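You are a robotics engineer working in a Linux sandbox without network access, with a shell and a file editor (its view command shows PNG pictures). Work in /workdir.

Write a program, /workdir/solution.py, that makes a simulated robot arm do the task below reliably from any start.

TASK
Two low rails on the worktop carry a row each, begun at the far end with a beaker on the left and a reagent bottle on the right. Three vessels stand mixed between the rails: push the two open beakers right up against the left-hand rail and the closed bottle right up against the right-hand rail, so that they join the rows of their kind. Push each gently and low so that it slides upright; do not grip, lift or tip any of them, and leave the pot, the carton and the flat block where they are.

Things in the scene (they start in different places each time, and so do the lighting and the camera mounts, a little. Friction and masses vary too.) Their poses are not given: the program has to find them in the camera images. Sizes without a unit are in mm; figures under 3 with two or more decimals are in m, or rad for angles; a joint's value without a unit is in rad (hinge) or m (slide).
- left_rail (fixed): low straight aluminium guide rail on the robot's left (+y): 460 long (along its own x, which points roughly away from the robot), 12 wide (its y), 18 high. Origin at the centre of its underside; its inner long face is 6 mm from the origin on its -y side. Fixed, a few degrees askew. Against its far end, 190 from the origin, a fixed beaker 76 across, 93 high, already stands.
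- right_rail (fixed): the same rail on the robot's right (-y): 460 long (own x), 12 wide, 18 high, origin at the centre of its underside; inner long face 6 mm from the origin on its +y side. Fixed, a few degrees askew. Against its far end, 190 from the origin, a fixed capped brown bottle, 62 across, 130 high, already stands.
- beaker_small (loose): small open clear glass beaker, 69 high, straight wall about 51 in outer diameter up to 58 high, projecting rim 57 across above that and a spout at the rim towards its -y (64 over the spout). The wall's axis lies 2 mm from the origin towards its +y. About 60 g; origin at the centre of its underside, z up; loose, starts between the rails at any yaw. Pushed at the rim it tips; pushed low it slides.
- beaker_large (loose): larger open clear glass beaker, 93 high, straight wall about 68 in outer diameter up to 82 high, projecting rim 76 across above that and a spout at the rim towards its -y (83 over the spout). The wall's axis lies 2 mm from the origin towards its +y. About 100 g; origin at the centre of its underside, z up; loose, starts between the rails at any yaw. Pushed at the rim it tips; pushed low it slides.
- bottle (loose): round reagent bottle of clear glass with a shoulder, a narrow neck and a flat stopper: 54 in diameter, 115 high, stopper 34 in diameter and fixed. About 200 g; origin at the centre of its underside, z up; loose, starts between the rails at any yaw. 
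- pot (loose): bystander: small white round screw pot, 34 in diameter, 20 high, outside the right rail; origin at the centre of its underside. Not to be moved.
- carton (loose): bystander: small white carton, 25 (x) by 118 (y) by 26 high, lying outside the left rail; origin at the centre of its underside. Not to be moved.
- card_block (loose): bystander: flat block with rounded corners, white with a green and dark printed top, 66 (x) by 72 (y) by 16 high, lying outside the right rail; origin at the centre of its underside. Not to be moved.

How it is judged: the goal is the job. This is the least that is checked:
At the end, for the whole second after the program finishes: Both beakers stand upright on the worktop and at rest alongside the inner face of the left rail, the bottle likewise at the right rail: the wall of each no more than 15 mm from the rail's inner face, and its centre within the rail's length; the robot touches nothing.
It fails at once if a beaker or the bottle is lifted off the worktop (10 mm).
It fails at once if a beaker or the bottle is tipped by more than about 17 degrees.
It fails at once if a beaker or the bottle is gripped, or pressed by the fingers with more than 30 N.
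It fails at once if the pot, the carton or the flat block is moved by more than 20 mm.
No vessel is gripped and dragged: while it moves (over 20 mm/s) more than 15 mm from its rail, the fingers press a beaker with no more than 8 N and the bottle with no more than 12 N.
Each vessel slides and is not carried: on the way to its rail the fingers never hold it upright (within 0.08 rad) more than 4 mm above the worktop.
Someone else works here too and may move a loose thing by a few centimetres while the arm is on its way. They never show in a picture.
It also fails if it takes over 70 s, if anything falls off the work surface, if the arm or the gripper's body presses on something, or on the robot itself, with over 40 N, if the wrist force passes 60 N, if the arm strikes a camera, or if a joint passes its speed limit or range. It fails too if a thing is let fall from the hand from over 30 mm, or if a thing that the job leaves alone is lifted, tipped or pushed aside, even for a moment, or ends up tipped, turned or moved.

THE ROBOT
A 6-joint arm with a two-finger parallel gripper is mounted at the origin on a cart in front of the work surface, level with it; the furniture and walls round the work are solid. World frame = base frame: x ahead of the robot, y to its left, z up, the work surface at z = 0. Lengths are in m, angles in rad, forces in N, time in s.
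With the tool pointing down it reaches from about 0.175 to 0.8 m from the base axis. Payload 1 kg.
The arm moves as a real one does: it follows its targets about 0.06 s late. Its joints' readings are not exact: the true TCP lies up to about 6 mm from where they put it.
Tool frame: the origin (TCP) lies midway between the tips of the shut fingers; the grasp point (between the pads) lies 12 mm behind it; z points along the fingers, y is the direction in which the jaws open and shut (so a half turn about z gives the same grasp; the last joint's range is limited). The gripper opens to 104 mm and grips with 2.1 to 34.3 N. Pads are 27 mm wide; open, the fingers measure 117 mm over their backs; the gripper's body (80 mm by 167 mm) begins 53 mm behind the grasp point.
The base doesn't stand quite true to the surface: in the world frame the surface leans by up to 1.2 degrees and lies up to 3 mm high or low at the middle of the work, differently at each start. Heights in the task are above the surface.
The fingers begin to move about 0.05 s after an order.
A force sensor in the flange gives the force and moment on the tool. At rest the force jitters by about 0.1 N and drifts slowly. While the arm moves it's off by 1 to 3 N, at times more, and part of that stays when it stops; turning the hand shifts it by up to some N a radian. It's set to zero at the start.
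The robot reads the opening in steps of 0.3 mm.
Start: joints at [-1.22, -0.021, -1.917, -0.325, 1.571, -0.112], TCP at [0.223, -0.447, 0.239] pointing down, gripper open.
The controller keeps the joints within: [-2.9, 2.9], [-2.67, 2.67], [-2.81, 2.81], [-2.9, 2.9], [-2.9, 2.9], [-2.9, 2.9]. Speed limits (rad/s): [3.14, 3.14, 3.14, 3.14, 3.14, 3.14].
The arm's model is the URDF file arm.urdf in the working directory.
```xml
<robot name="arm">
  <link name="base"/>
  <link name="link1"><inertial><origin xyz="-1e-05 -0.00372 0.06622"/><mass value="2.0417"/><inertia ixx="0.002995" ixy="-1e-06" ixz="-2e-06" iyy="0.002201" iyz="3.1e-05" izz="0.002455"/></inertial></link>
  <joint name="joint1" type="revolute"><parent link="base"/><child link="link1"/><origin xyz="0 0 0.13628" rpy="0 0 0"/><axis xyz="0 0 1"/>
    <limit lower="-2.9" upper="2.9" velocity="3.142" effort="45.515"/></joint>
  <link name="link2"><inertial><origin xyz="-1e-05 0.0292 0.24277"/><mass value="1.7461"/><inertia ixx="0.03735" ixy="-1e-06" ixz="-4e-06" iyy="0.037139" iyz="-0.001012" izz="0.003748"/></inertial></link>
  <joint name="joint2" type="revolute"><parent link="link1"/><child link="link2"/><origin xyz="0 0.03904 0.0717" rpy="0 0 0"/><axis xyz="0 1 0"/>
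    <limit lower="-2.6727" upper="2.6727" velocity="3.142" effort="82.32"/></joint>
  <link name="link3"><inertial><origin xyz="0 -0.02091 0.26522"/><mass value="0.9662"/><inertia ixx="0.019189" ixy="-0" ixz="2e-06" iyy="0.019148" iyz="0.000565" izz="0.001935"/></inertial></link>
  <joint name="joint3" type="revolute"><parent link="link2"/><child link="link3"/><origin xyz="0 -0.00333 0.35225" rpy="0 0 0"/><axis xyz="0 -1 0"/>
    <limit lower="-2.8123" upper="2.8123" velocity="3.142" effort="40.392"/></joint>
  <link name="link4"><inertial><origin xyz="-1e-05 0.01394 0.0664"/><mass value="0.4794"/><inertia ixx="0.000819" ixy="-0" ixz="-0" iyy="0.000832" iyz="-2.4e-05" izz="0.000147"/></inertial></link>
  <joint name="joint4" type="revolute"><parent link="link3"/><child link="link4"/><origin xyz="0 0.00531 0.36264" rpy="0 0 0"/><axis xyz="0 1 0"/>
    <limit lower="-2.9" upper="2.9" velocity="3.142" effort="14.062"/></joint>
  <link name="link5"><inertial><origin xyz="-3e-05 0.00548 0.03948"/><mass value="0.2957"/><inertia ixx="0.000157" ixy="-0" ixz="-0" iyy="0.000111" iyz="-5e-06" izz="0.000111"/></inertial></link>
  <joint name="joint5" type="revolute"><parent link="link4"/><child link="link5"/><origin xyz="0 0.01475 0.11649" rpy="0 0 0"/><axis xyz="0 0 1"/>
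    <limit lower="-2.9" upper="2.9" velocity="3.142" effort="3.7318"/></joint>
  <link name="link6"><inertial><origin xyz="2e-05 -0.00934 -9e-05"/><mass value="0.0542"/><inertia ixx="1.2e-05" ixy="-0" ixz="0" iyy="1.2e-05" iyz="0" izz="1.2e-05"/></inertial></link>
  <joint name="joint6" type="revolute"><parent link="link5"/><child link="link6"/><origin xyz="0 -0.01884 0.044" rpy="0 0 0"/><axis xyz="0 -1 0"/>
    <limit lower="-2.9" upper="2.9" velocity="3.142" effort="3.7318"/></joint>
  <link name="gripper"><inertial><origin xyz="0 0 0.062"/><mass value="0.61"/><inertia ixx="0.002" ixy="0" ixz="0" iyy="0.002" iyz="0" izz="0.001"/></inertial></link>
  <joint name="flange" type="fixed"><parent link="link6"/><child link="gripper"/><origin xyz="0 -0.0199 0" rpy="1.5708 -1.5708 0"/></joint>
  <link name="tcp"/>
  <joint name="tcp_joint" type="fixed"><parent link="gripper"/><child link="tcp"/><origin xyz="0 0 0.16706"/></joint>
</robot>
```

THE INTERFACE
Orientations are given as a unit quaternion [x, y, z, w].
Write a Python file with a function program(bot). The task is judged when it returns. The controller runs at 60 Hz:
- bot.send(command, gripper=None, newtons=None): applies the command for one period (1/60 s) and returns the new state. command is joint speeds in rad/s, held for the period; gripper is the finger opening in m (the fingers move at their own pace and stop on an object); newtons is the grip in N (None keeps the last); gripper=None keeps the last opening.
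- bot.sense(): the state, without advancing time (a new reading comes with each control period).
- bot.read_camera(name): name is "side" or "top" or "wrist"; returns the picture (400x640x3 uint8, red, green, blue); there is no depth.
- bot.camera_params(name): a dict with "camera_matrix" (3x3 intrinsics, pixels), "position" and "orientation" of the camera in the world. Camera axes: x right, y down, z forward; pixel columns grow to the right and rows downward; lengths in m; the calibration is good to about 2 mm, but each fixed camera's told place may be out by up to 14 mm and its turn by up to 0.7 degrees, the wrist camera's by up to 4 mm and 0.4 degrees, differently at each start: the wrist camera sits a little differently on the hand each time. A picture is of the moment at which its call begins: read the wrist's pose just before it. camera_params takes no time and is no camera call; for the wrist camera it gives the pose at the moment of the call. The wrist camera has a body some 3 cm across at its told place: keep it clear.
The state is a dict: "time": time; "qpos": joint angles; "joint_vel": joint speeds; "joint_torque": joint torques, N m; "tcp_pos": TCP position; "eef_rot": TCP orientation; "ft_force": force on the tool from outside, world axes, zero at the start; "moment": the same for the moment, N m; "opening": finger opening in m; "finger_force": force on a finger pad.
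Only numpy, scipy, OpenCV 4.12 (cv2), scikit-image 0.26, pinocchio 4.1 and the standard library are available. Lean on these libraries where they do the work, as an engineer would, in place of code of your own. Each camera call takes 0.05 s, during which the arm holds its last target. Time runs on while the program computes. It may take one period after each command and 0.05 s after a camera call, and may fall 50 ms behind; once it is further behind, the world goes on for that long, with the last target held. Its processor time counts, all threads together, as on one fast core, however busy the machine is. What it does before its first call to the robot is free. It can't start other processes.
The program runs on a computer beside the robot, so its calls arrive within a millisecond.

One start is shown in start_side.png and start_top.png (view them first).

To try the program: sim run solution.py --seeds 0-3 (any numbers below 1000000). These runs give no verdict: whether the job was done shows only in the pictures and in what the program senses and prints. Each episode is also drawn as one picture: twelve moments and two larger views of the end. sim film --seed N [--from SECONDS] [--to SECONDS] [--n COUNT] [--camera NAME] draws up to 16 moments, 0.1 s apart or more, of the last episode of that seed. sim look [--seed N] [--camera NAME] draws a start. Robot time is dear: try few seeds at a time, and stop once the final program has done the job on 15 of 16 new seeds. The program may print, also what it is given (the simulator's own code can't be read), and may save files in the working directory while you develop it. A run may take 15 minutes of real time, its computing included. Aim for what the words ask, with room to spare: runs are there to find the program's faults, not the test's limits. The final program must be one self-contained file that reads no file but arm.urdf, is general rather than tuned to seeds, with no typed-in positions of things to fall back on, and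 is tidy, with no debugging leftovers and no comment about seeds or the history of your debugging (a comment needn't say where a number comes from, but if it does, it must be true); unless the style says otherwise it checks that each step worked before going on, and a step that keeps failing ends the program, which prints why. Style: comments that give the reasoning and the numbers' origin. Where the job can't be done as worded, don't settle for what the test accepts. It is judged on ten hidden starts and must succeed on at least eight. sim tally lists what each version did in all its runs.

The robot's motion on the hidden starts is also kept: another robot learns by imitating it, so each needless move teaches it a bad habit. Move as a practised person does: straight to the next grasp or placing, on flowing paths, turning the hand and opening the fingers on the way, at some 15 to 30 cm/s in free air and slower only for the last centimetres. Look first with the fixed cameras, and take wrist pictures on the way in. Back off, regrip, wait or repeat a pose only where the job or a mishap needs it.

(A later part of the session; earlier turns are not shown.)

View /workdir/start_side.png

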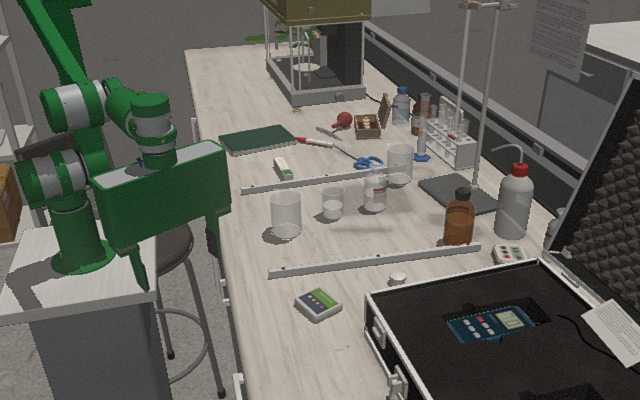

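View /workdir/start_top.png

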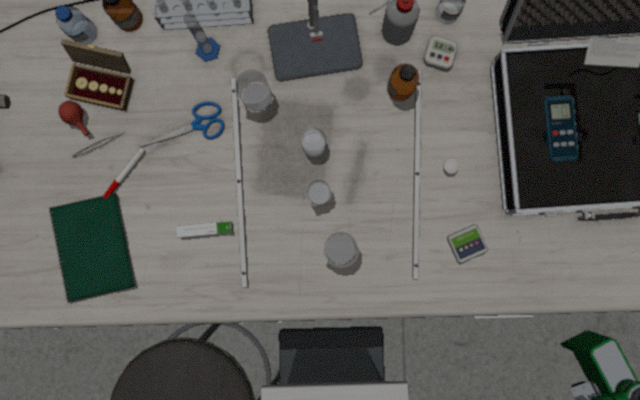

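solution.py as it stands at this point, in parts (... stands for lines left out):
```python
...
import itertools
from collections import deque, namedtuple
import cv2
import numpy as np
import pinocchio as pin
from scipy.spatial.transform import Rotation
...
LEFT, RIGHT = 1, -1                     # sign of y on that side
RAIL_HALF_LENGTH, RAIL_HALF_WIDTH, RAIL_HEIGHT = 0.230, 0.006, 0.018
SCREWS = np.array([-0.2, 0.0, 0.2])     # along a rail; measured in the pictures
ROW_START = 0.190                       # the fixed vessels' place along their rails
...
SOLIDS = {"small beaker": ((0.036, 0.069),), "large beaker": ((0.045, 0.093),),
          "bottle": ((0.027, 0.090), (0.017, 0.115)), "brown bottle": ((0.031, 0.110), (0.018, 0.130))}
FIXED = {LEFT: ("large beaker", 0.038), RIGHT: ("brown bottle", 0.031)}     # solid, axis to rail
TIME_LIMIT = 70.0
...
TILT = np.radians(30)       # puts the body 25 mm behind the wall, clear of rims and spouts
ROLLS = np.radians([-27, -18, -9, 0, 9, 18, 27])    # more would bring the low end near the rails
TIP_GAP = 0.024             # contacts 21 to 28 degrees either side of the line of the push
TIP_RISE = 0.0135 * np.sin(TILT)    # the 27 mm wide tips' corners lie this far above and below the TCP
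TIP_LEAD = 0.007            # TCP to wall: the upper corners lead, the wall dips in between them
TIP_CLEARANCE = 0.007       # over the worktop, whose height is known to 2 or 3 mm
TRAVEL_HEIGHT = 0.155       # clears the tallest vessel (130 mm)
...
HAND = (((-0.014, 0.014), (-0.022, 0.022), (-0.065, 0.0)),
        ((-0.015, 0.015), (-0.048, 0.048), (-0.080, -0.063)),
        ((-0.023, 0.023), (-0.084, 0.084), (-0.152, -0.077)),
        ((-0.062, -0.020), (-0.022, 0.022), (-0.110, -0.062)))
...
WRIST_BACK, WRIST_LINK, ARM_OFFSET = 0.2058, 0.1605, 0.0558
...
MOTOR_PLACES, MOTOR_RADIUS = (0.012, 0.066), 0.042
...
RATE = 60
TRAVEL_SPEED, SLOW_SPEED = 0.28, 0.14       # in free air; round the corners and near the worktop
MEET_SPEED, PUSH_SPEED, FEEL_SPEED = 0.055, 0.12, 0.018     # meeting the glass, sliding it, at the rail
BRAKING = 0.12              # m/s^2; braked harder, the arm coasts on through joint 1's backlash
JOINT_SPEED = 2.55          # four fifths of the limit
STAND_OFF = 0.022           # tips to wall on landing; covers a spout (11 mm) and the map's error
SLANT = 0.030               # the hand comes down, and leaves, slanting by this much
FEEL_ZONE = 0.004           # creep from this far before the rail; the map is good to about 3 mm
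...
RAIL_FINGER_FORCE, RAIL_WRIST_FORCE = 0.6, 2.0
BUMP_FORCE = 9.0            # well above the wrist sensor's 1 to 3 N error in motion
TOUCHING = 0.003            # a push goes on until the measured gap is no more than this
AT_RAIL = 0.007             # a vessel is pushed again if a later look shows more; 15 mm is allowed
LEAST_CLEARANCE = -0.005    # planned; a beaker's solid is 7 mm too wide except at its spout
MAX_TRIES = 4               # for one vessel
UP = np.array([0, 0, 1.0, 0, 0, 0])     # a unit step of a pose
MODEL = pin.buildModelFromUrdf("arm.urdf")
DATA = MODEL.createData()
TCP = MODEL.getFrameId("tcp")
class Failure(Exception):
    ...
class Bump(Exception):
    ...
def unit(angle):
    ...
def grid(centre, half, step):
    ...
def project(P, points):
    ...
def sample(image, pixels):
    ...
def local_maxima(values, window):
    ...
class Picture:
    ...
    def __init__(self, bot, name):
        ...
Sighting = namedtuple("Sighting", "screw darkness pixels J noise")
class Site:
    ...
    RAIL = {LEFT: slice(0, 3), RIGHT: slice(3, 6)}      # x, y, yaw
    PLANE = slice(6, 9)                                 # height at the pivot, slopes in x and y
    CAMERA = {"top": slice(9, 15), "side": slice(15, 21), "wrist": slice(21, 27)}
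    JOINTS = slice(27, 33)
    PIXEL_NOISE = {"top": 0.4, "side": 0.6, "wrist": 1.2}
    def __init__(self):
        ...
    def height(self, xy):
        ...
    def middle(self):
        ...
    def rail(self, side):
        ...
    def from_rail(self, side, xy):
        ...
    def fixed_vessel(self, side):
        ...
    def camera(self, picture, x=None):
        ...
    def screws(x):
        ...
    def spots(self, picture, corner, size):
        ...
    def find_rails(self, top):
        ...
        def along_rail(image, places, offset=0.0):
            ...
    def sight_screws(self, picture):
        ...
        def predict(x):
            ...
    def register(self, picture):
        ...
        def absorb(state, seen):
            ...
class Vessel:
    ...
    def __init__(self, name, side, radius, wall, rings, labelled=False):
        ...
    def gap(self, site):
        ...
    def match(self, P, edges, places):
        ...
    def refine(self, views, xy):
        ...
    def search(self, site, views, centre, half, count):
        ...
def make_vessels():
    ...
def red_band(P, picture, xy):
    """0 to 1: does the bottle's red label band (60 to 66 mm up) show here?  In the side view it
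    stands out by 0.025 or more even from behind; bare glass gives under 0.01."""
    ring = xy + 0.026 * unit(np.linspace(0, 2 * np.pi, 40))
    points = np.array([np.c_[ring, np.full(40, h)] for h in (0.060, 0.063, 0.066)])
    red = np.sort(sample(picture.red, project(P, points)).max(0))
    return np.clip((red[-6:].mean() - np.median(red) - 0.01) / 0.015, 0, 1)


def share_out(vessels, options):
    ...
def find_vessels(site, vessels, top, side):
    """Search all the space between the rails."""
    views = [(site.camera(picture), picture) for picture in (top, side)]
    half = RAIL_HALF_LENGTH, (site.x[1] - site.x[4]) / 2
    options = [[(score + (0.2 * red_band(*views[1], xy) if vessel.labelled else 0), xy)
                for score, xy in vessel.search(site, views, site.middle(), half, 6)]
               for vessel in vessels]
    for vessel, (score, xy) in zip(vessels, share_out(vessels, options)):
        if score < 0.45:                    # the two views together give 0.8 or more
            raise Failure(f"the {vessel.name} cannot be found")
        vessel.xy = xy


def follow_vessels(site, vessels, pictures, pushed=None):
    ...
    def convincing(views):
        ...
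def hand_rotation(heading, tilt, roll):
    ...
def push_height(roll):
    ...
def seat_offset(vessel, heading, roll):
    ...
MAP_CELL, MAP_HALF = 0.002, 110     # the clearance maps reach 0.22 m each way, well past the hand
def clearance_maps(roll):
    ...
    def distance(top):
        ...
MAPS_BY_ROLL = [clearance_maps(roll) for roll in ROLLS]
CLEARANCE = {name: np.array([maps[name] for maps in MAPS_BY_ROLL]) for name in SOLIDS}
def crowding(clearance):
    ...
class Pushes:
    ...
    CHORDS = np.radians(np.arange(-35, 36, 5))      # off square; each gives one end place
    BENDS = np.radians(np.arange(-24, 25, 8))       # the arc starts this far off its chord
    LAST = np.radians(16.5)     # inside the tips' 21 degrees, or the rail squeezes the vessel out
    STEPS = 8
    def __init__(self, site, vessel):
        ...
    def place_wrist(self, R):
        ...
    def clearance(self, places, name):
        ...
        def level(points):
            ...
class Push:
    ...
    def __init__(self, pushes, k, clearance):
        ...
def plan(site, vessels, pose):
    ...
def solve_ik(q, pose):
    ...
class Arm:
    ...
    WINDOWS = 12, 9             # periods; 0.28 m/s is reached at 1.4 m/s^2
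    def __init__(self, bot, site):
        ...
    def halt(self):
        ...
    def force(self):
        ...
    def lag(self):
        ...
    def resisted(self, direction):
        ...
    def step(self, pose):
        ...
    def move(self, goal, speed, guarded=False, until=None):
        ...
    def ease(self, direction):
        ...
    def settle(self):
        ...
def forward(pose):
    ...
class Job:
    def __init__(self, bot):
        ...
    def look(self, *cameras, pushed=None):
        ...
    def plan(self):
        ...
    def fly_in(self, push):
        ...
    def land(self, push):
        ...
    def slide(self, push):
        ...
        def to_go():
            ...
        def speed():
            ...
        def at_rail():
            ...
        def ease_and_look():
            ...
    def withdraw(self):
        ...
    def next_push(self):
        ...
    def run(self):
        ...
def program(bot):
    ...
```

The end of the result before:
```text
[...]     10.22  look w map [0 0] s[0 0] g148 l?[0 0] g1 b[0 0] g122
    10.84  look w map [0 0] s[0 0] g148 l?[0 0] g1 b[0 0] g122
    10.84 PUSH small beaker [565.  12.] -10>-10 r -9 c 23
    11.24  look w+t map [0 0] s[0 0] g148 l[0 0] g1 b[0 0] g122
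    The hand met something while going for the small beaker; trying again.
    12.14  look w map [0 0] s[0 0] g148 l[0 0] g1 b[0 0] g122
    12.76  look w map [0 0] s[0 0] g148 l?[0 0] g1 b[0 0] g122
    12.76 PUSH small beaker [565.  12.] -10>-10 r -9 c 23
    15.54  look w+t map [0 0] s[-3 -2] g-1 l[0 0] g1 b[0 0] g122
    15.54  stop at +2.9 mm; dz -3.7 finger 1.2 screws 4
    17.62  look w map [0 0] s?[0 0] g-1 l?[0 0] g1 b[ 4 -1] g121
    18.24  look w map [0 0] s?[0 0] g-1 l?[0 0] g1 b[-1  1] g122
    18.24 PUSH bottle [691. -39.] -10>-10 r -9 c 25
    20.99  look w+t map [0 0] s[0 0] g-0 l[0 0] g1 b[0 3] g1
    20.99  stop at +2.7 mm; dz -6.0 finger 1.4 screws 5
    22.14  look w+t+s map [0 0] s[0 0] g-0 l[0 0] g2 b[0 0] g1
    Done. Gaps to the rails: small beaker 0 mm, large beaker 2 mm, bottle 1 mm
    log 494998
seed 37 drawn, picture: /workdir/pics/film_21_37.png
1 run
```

```bash
cd /workdir; sed -i 's/the two views together give 0.8 or more/the two views together give about 0.8 or more/; s/stands out by 0.025 or more even from behind/stands out by about 0.025 even from behind/' solution.py; sim run solution.py --seeds 1000-1003; sim run solution.py --seeds 1004-1007
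```

```text
seed 1000: ran (19.57 s, 0.35 s of it while the program computed)
  peaks (forces smoothed over 0.04 s; joint_speed as a share of its limit): {'wrist_N': 4.91, 'joint_speed': 0.84}; upsets: ['beaker_small was moved 30 mm at 2.6 s']
  printed:
    Done. Gaps to the rails: small beaker 0 mm, large beaker 0 mm, bottle 1 mm
seed 1001: ran (17.87 s, 0.31 s of it while the program computed)
  peaks (forces smoothed over 0.04 s; joint_speed as a share of its limit): {'wrist_N': 3.98, 'joint_speed': 0.82}; upsets: ['beaker_small was moved 31 mm at 2.4 s']
  printed:
    Done. Gaps to the rails: small beaker 0 mm, large beaker 1 mm, bottle 1 mm
seed 1002: ran (18.27 s, 0.33 s of it while the program computed)
  peaks (forces smoothed over 0.04 s; joint_speed as a share of its limit): {'wrist_N': 3.37, 'joint_speed': 0.83}
  printed:
    Done. Gaps to the rails: small beaker 0 mm, large beaker 1 mm, bottle 1 mm
seed 1003: ran (17.96 s, 0.26 s of it while the program computed)
  peaks (forces smoothed over 0.04 s; joint_speed as a share of its limit): {'wrist_N': 4.01, 'joint_speed': 0.83}; upsets: ['beaker_small was moved 34 mm at 2.0 s']
  printed:
    Done. Gaps to the rails: small beaker 0 mm, large beaker 1 mm, bottle 0 mm
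seed 1000 drawn, picture: /workdir/pics/film_25_1000.png
seed 1001 drawn, picture: /workdir/pics/film_25_1001.png
seed 1002 drawn, picture: /workdir/pics/film_25_1002.png
seed 1003 drawn, picture: /workdir/pics/film_25_1003.png
4 run
seed 1004: ran (19.12 s, 0.28 s of it while the program computed)
  peaks (forces smoothed over 0.04 s; joint_speed as a share of its limit): {'wrist_N': 3.49, 'joint_speed': 0.84}; upsets: ['beaker_small was moved 32 mm at 2.1 s']
  printed:
    Done. Gaps to the rails: small beaker 0 mm, large beaker 0 mm, bottle 0 mm
seed 1005: ran (18.92 s, 0.28 s of it while the program computed)
  peaks (forces smoothed over 0.04 s; joint_speed as a share of its limit): {'wrist_N': 3.98, 'joint_speed': 0.82}
  printed:
    Done. Gaps to the rails: small beaker 0 mm, large beaker 0 mm, bottle 0 mm
seed 1006: ran (19.7 s, 0.3 s of it while the program computed)
  peaks (forces smoothed over 0.04 s; joint_speed as a share of its limit): {'wrist_N': 3.85, 'joint_speed': 0.83}; upsets: ['beaker_small was moved 27 mm at 2.4 s']
  printed:
    Done. Gaps to the rails: small beaker 0 mm, large beaker 0 mm, bottle 1 mm
seed 1007: ran (19.28 s, 0.3 s of it while the program computed)
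  peaks (forces smoothed over 0.04 s; joint_speed as a share of its limit): {'wrist_N': 3.43, 'joint_speed': 0.85}; upsets: ['beaker_small was moved 19 mm at 1.6 s']
  printed:
    Done. Gaps to the rails: small beaker 0 mm, large beaker 0 mm, bottle 0 mm
seed 1004 drawn, picture: /workdir/pics/film_29_1004.png
seed 1005 drawn, picture: /workdir/pics/film_29_1005.png
seed 1006 drawn, picture: /workdir/pics/film_29_1006.png
seed 1007 drawn, picture: /workdir/pics/film_29_1007.png
4 run
```

```bash
cd /workdir; sim run solution.py --seeds 1008-1011 | grep -v drawn; sim run solution.py --seeds 1012-1015| grep -v drawn; sim tally solution.py; python - <<'E'
import cv2,glob,numpy as np
L=[cv2.imread(glob.glob(f'pics/film_*_{s}.png')[0])[675:,600:] for s in range(1000,1016)]
L=[cv2.resize(l[40:370,110:520],None,fx=1.2,fy=1.2,interpolation=2) for l in L]
cv2.imwrite('t.png',np.vstack([np.hstack(L[i*4:i*4+4]) for i in range(4)]))
E
```

View /workdir/t.png

```text
seed 1008: ran (19.18 s, 0.32 s of it while the program computed)
  peaks (forces smoothed over 0.04 s; joint_speed as a share of its limit): {'wrist_N': 2.92, 'joint_speed': 0.84}; upsets: ['beaker_small was moved 19 mm at 1.7 s']
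  printed:
    Done. Gaps to the rails: small beaker 1 mm, large beaker 0 mm, bottle 0 mm
seed 1009: ran (19.28 s, 0.28 s of it while the program computed)
  peaks (forces smoothed over 0.04 s; joint_speed as a share of its limit): {'wrist_N': 3.6, 'joint_speed': 0.83}; upsets: ['beaker_small was moved 32 mm at 1.9 s']
  printed:
    Done. Gaps to the rails: small beaker 0 mm, large beaker 1 mm, bottle 1 mm
seed 1010: ran (19.02 s, 0.33 s of it while the program computed)
  peaks (forces smoothed over 0.04 s; joint_speed as a share of its limit): {'wrist_N': 3.8, 'joint_speed': 0.84}
  printed:
    Done. Gaps to the rails: small beaker 0 mm, large beaker 0 mm, bottle 0 mm
seed 1011: ran (20.25 s, 0.3 s of it while the program computed)
  peaks (forces smoothed over 0.04 s; joint_speed as a share of its limit): {'wrist_N': 3.38, 'joint_speed': 0.85}; upsets: ['beaker_small was moved 32 mm at 1.9 s']
  printed:
    Done. Gaps to the rails: small beaker 0 mm, large beaker 0 mm, bottle 0 mm
4 run
seed 1012: ran (19.57 s, 0.32 s of it while the program computed)
  peaks (forces smoothed over 0.04 s; joint_speed as a share of its limit): {'wrist_N': 3.55, 'joint_speed': 0.85}
  printed:
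    Done. Gaps to the rails: small beaker 0 mm, large beaker 1 mm, bottle 0 mm
seed 1013: ran (18.91 s, 0.29 s of it while the program computed)
  peaks (forces smoothed over 0.04 s; joint_speed as a share of its limit): {'wrist_N': 3.87, 'joint_speed': 0.85}; upsets: ['beaker_small was moved 30 mm at 2.2 s']
  printed:
    Done. Gaps to the rails: small beaker 0 mm, large beaker 2 mm, bottle 1 mm
seed 1014: ran (18.82 s, 0.33 s of it while the program computed)
  peaks (forces smoothed over 0.04 s; joint_speed as a share of its limit): {'wrist_N': 3.05, 'joint_speed': 0.85}
  printed:
    Done. Gaps to the rails: small beaker 0 mm, large beaker 1 mm, bottle 0 mm
seed 1015: ran (19.5 s, 0.32 s of it while the program computed)
  peaks (forces smoothed over 0.04 s; joint_speed as a share of its limit): {'wrist_N': 3.72, 'joint_speed': 0.83}; upsets: ['beaker_small was moved 29 mm at 3.2 s']
  printed:
    Done. Gaps to the rails: small beaker 0 mm, large beaker 0 mm, bottle 0 mm
4 run
version 1, cap0.py: 4 runs, on seeds 0-3; peak wrist force 0 N, highest fall 0 mm, largest shift of a thing to be left alone 0 mm
version 2, cap1.py: 3 runs, on seeds 11,20,32; peak wrist force 11 N, highest fall 0 mm, largest shift of a thing to be left alone 0 mm
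version 3, probe.py: 1 runs, on seeds 3; peak wrist force 5 N, highest fall 0 mm, largest shift of a thing to be left alone 0 mm
version 4, dev.py: 2 runs, on seeds 3-4; peak wrist force 5 N, highest fall 0 mm, largest shift of a thing to be left alone 0 mm
version 5, dev.py: 4 runs, on seeds 4-7; peak wrist force 6 N, highest fall 0 mm, largest shift of a thing to be left alone 0 mm
version 6, dev.py: 6 runs, on seeds 12,15-16,20,25,35; peak wrist force 4 N, highest fall 0 mm, largest shift of a thing to be left alone 0 mm
version 7, fault.py: 1 runs, on seeds 37; peak wrist force 32 N, highest fall 0 mm, largest shift of a thing to be left alone 0 mm
version 8, solution.py as it stands: 16 runs, on seeds 1000-1015; peak wrist force 5 N, highest fall 0 mm, largest shift of a thing to be left alone 0 mm
```

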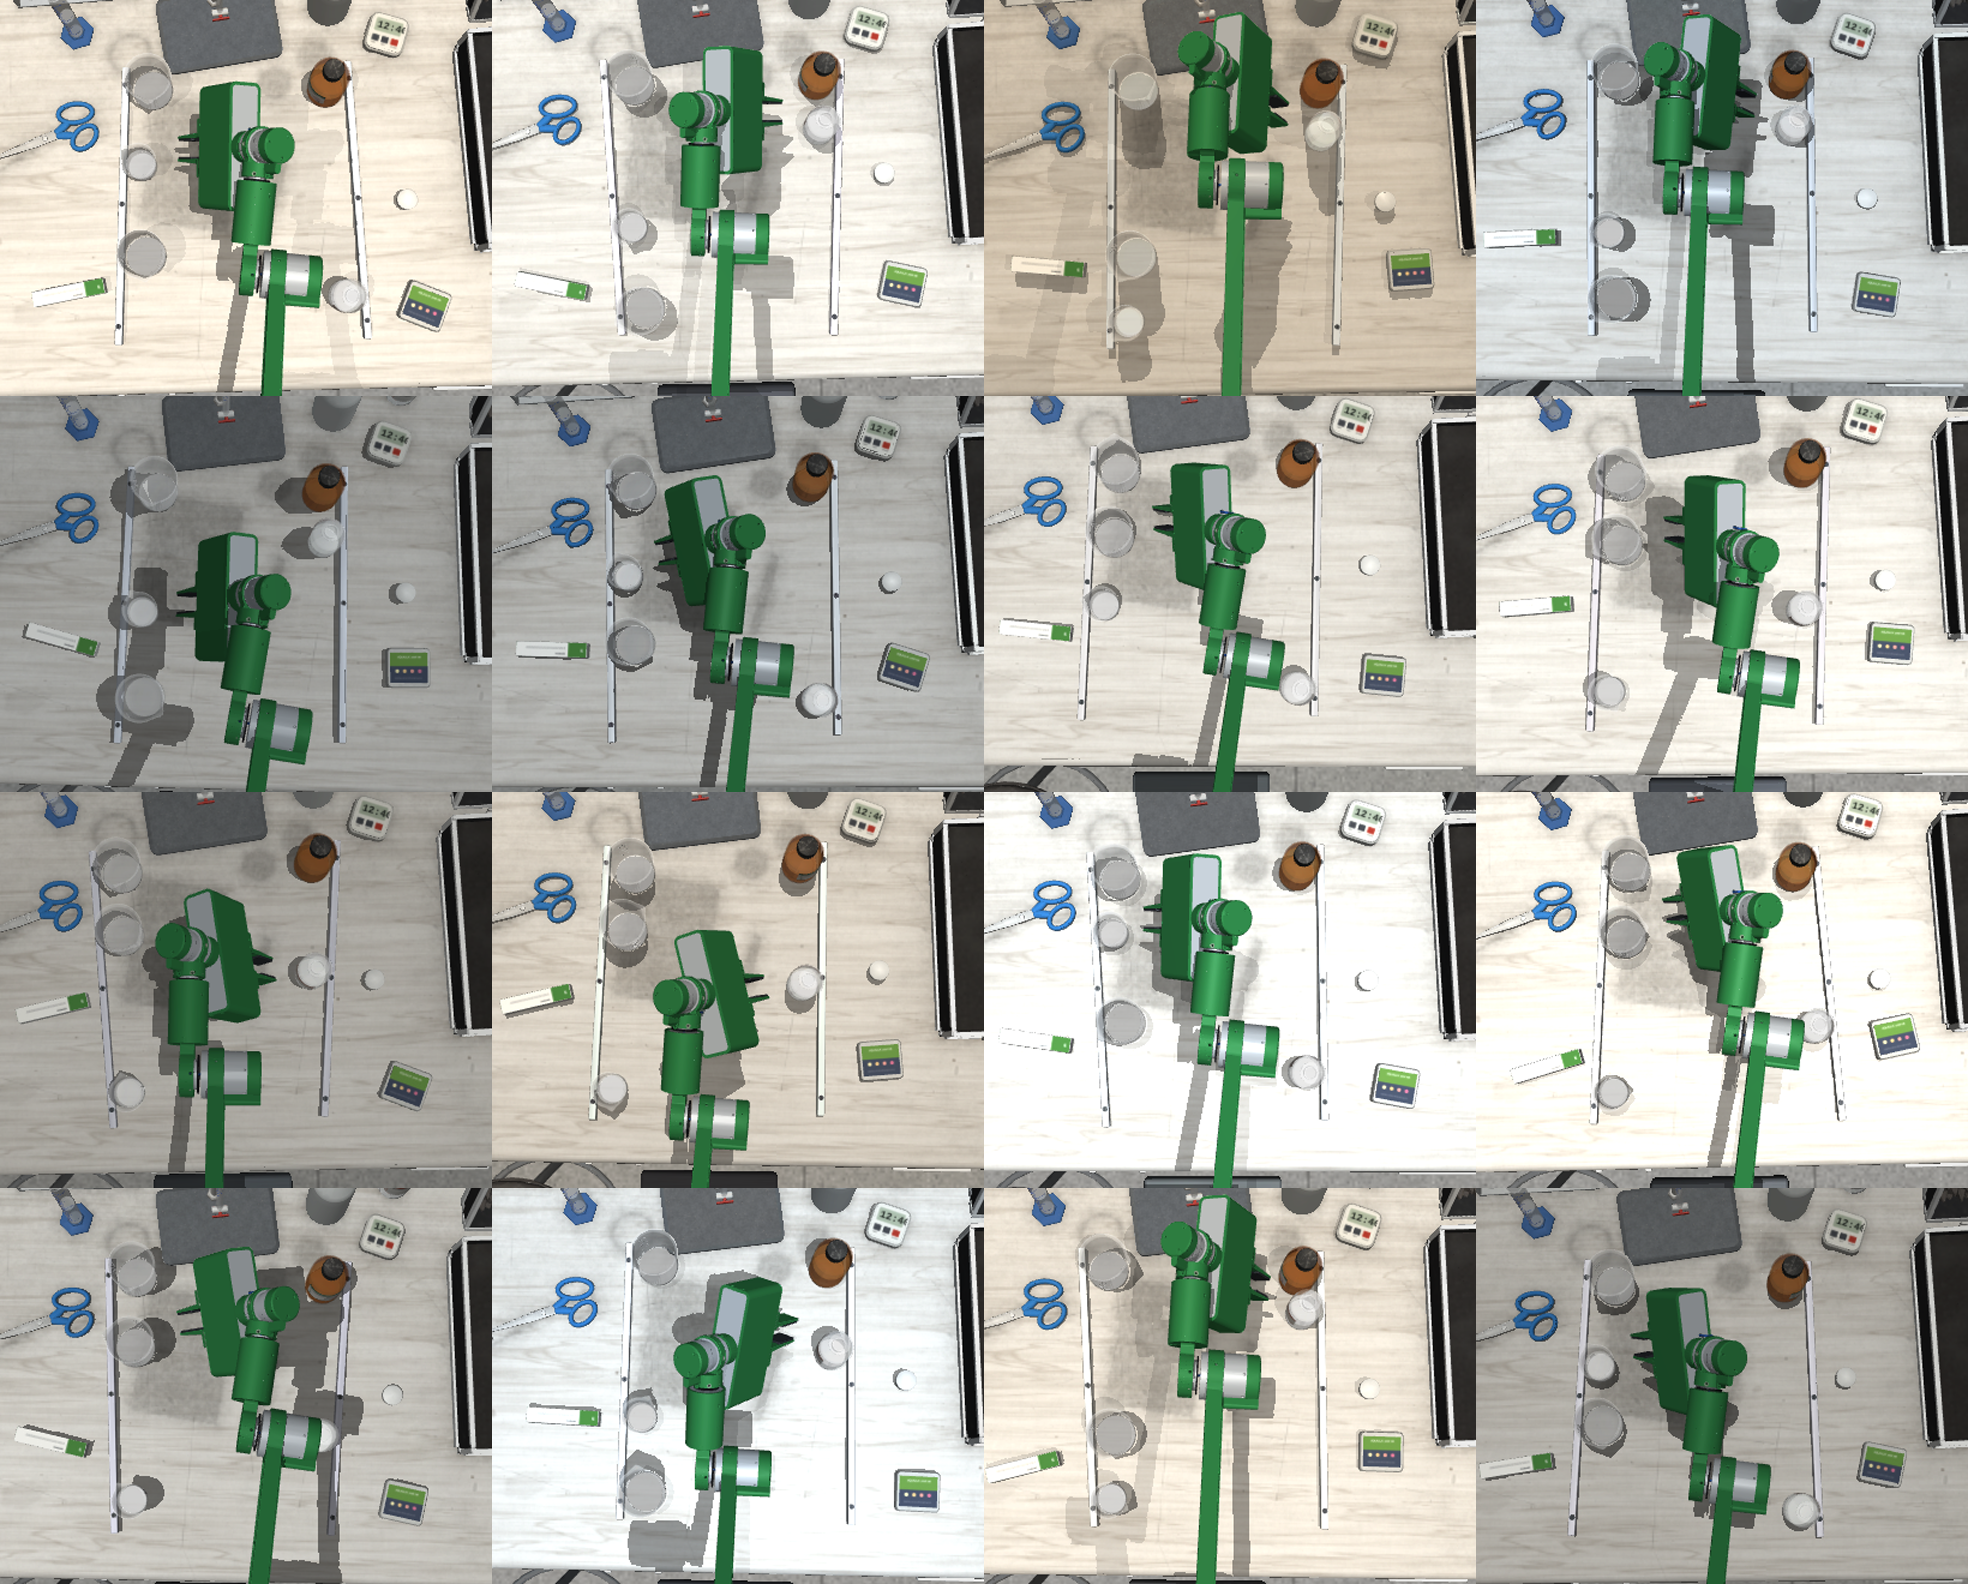

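```bash
cd /workdir; sim film --seed 1012 --from 13.2 --to 17.6 --n 12 --camera side; sim film --seed 1014 --from 12.8 --to 17.2 --n 12 --camera top; mkdir -p dev; mv cap0.py cap1.py v0.py v1.py g1.py t?.py percep.py probe.py hooks.py dev.py fault.py show*.py forces.py trk.py replay.py motion.py data looks runs t.png s.png w.png w2.png dev/; rm -rf __pycache__; ls; grep -n -i "seed\|debug\|pickle\|open(" solution.py; sim tally | tail -1
```

View /workdir/pics/part_3_1012.png

View /workdir/pics/part_4_1014.png

```text
picture: /workdir/pics/part_3_1012.png
picture: /workdir/pics/part_4_1014.png
arm.urdf
dev
pics
solution.py
start_side.png
start_top.png
version 8, solution.py as it stands: 16 runs, on seeds 1000-1015; peak wrist force 5 N, highest fall 0 mm, largest shift of a thing to be left alone 0 mm
```

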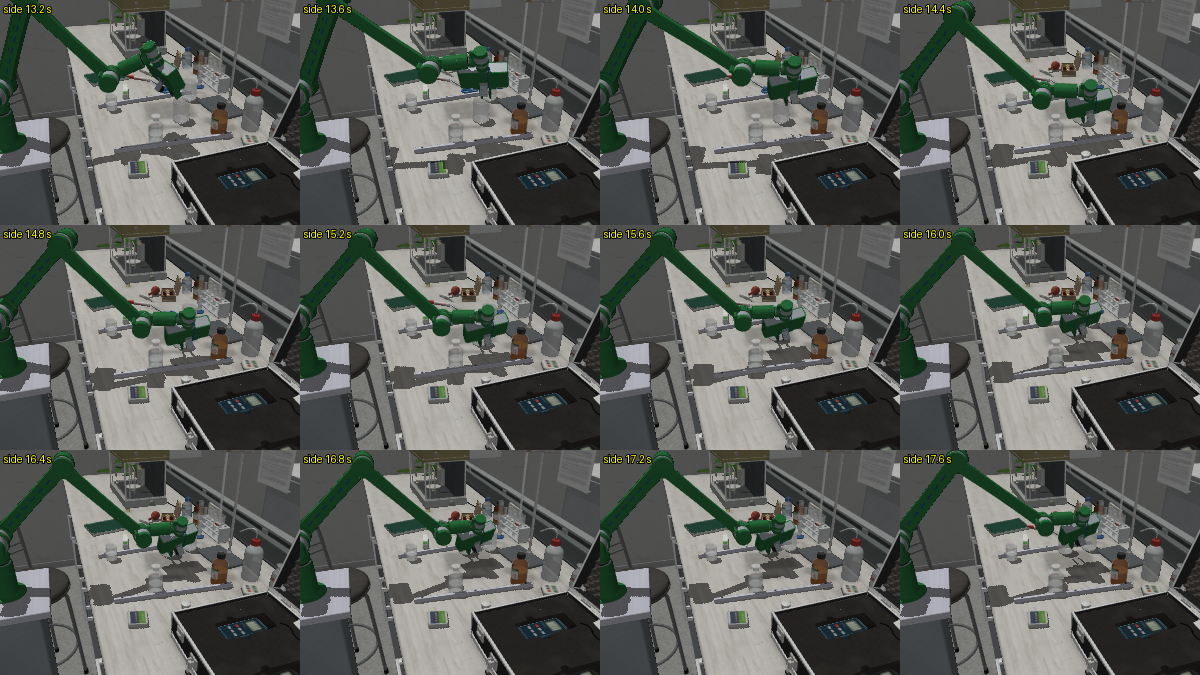

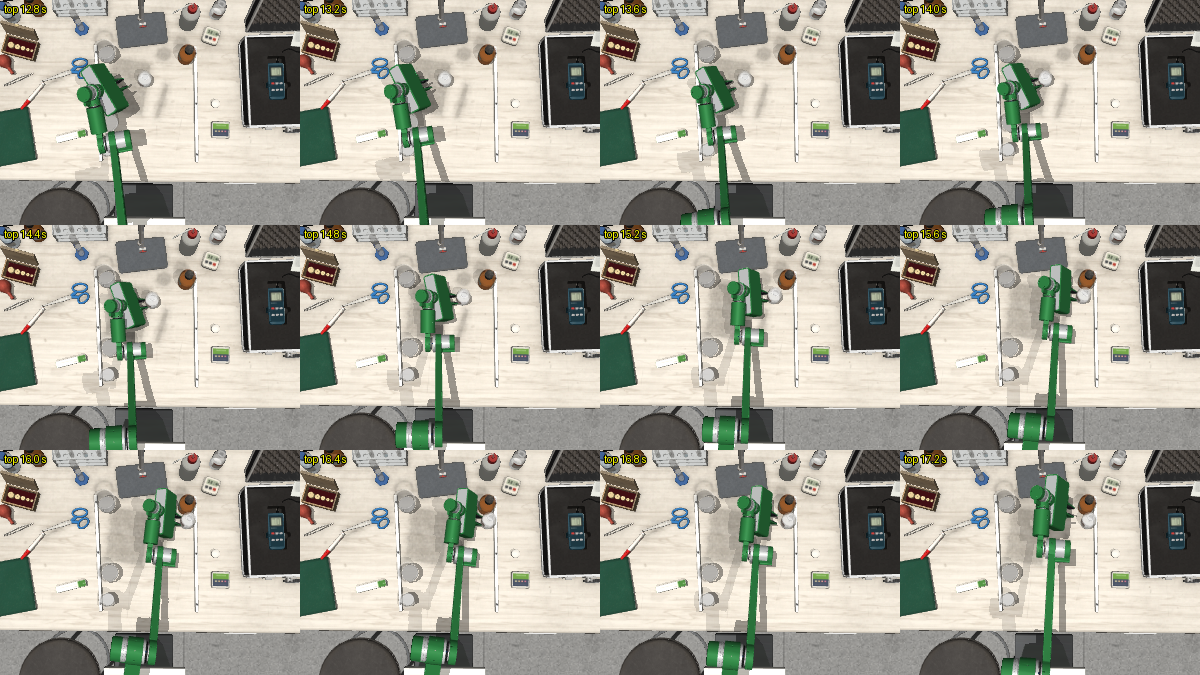

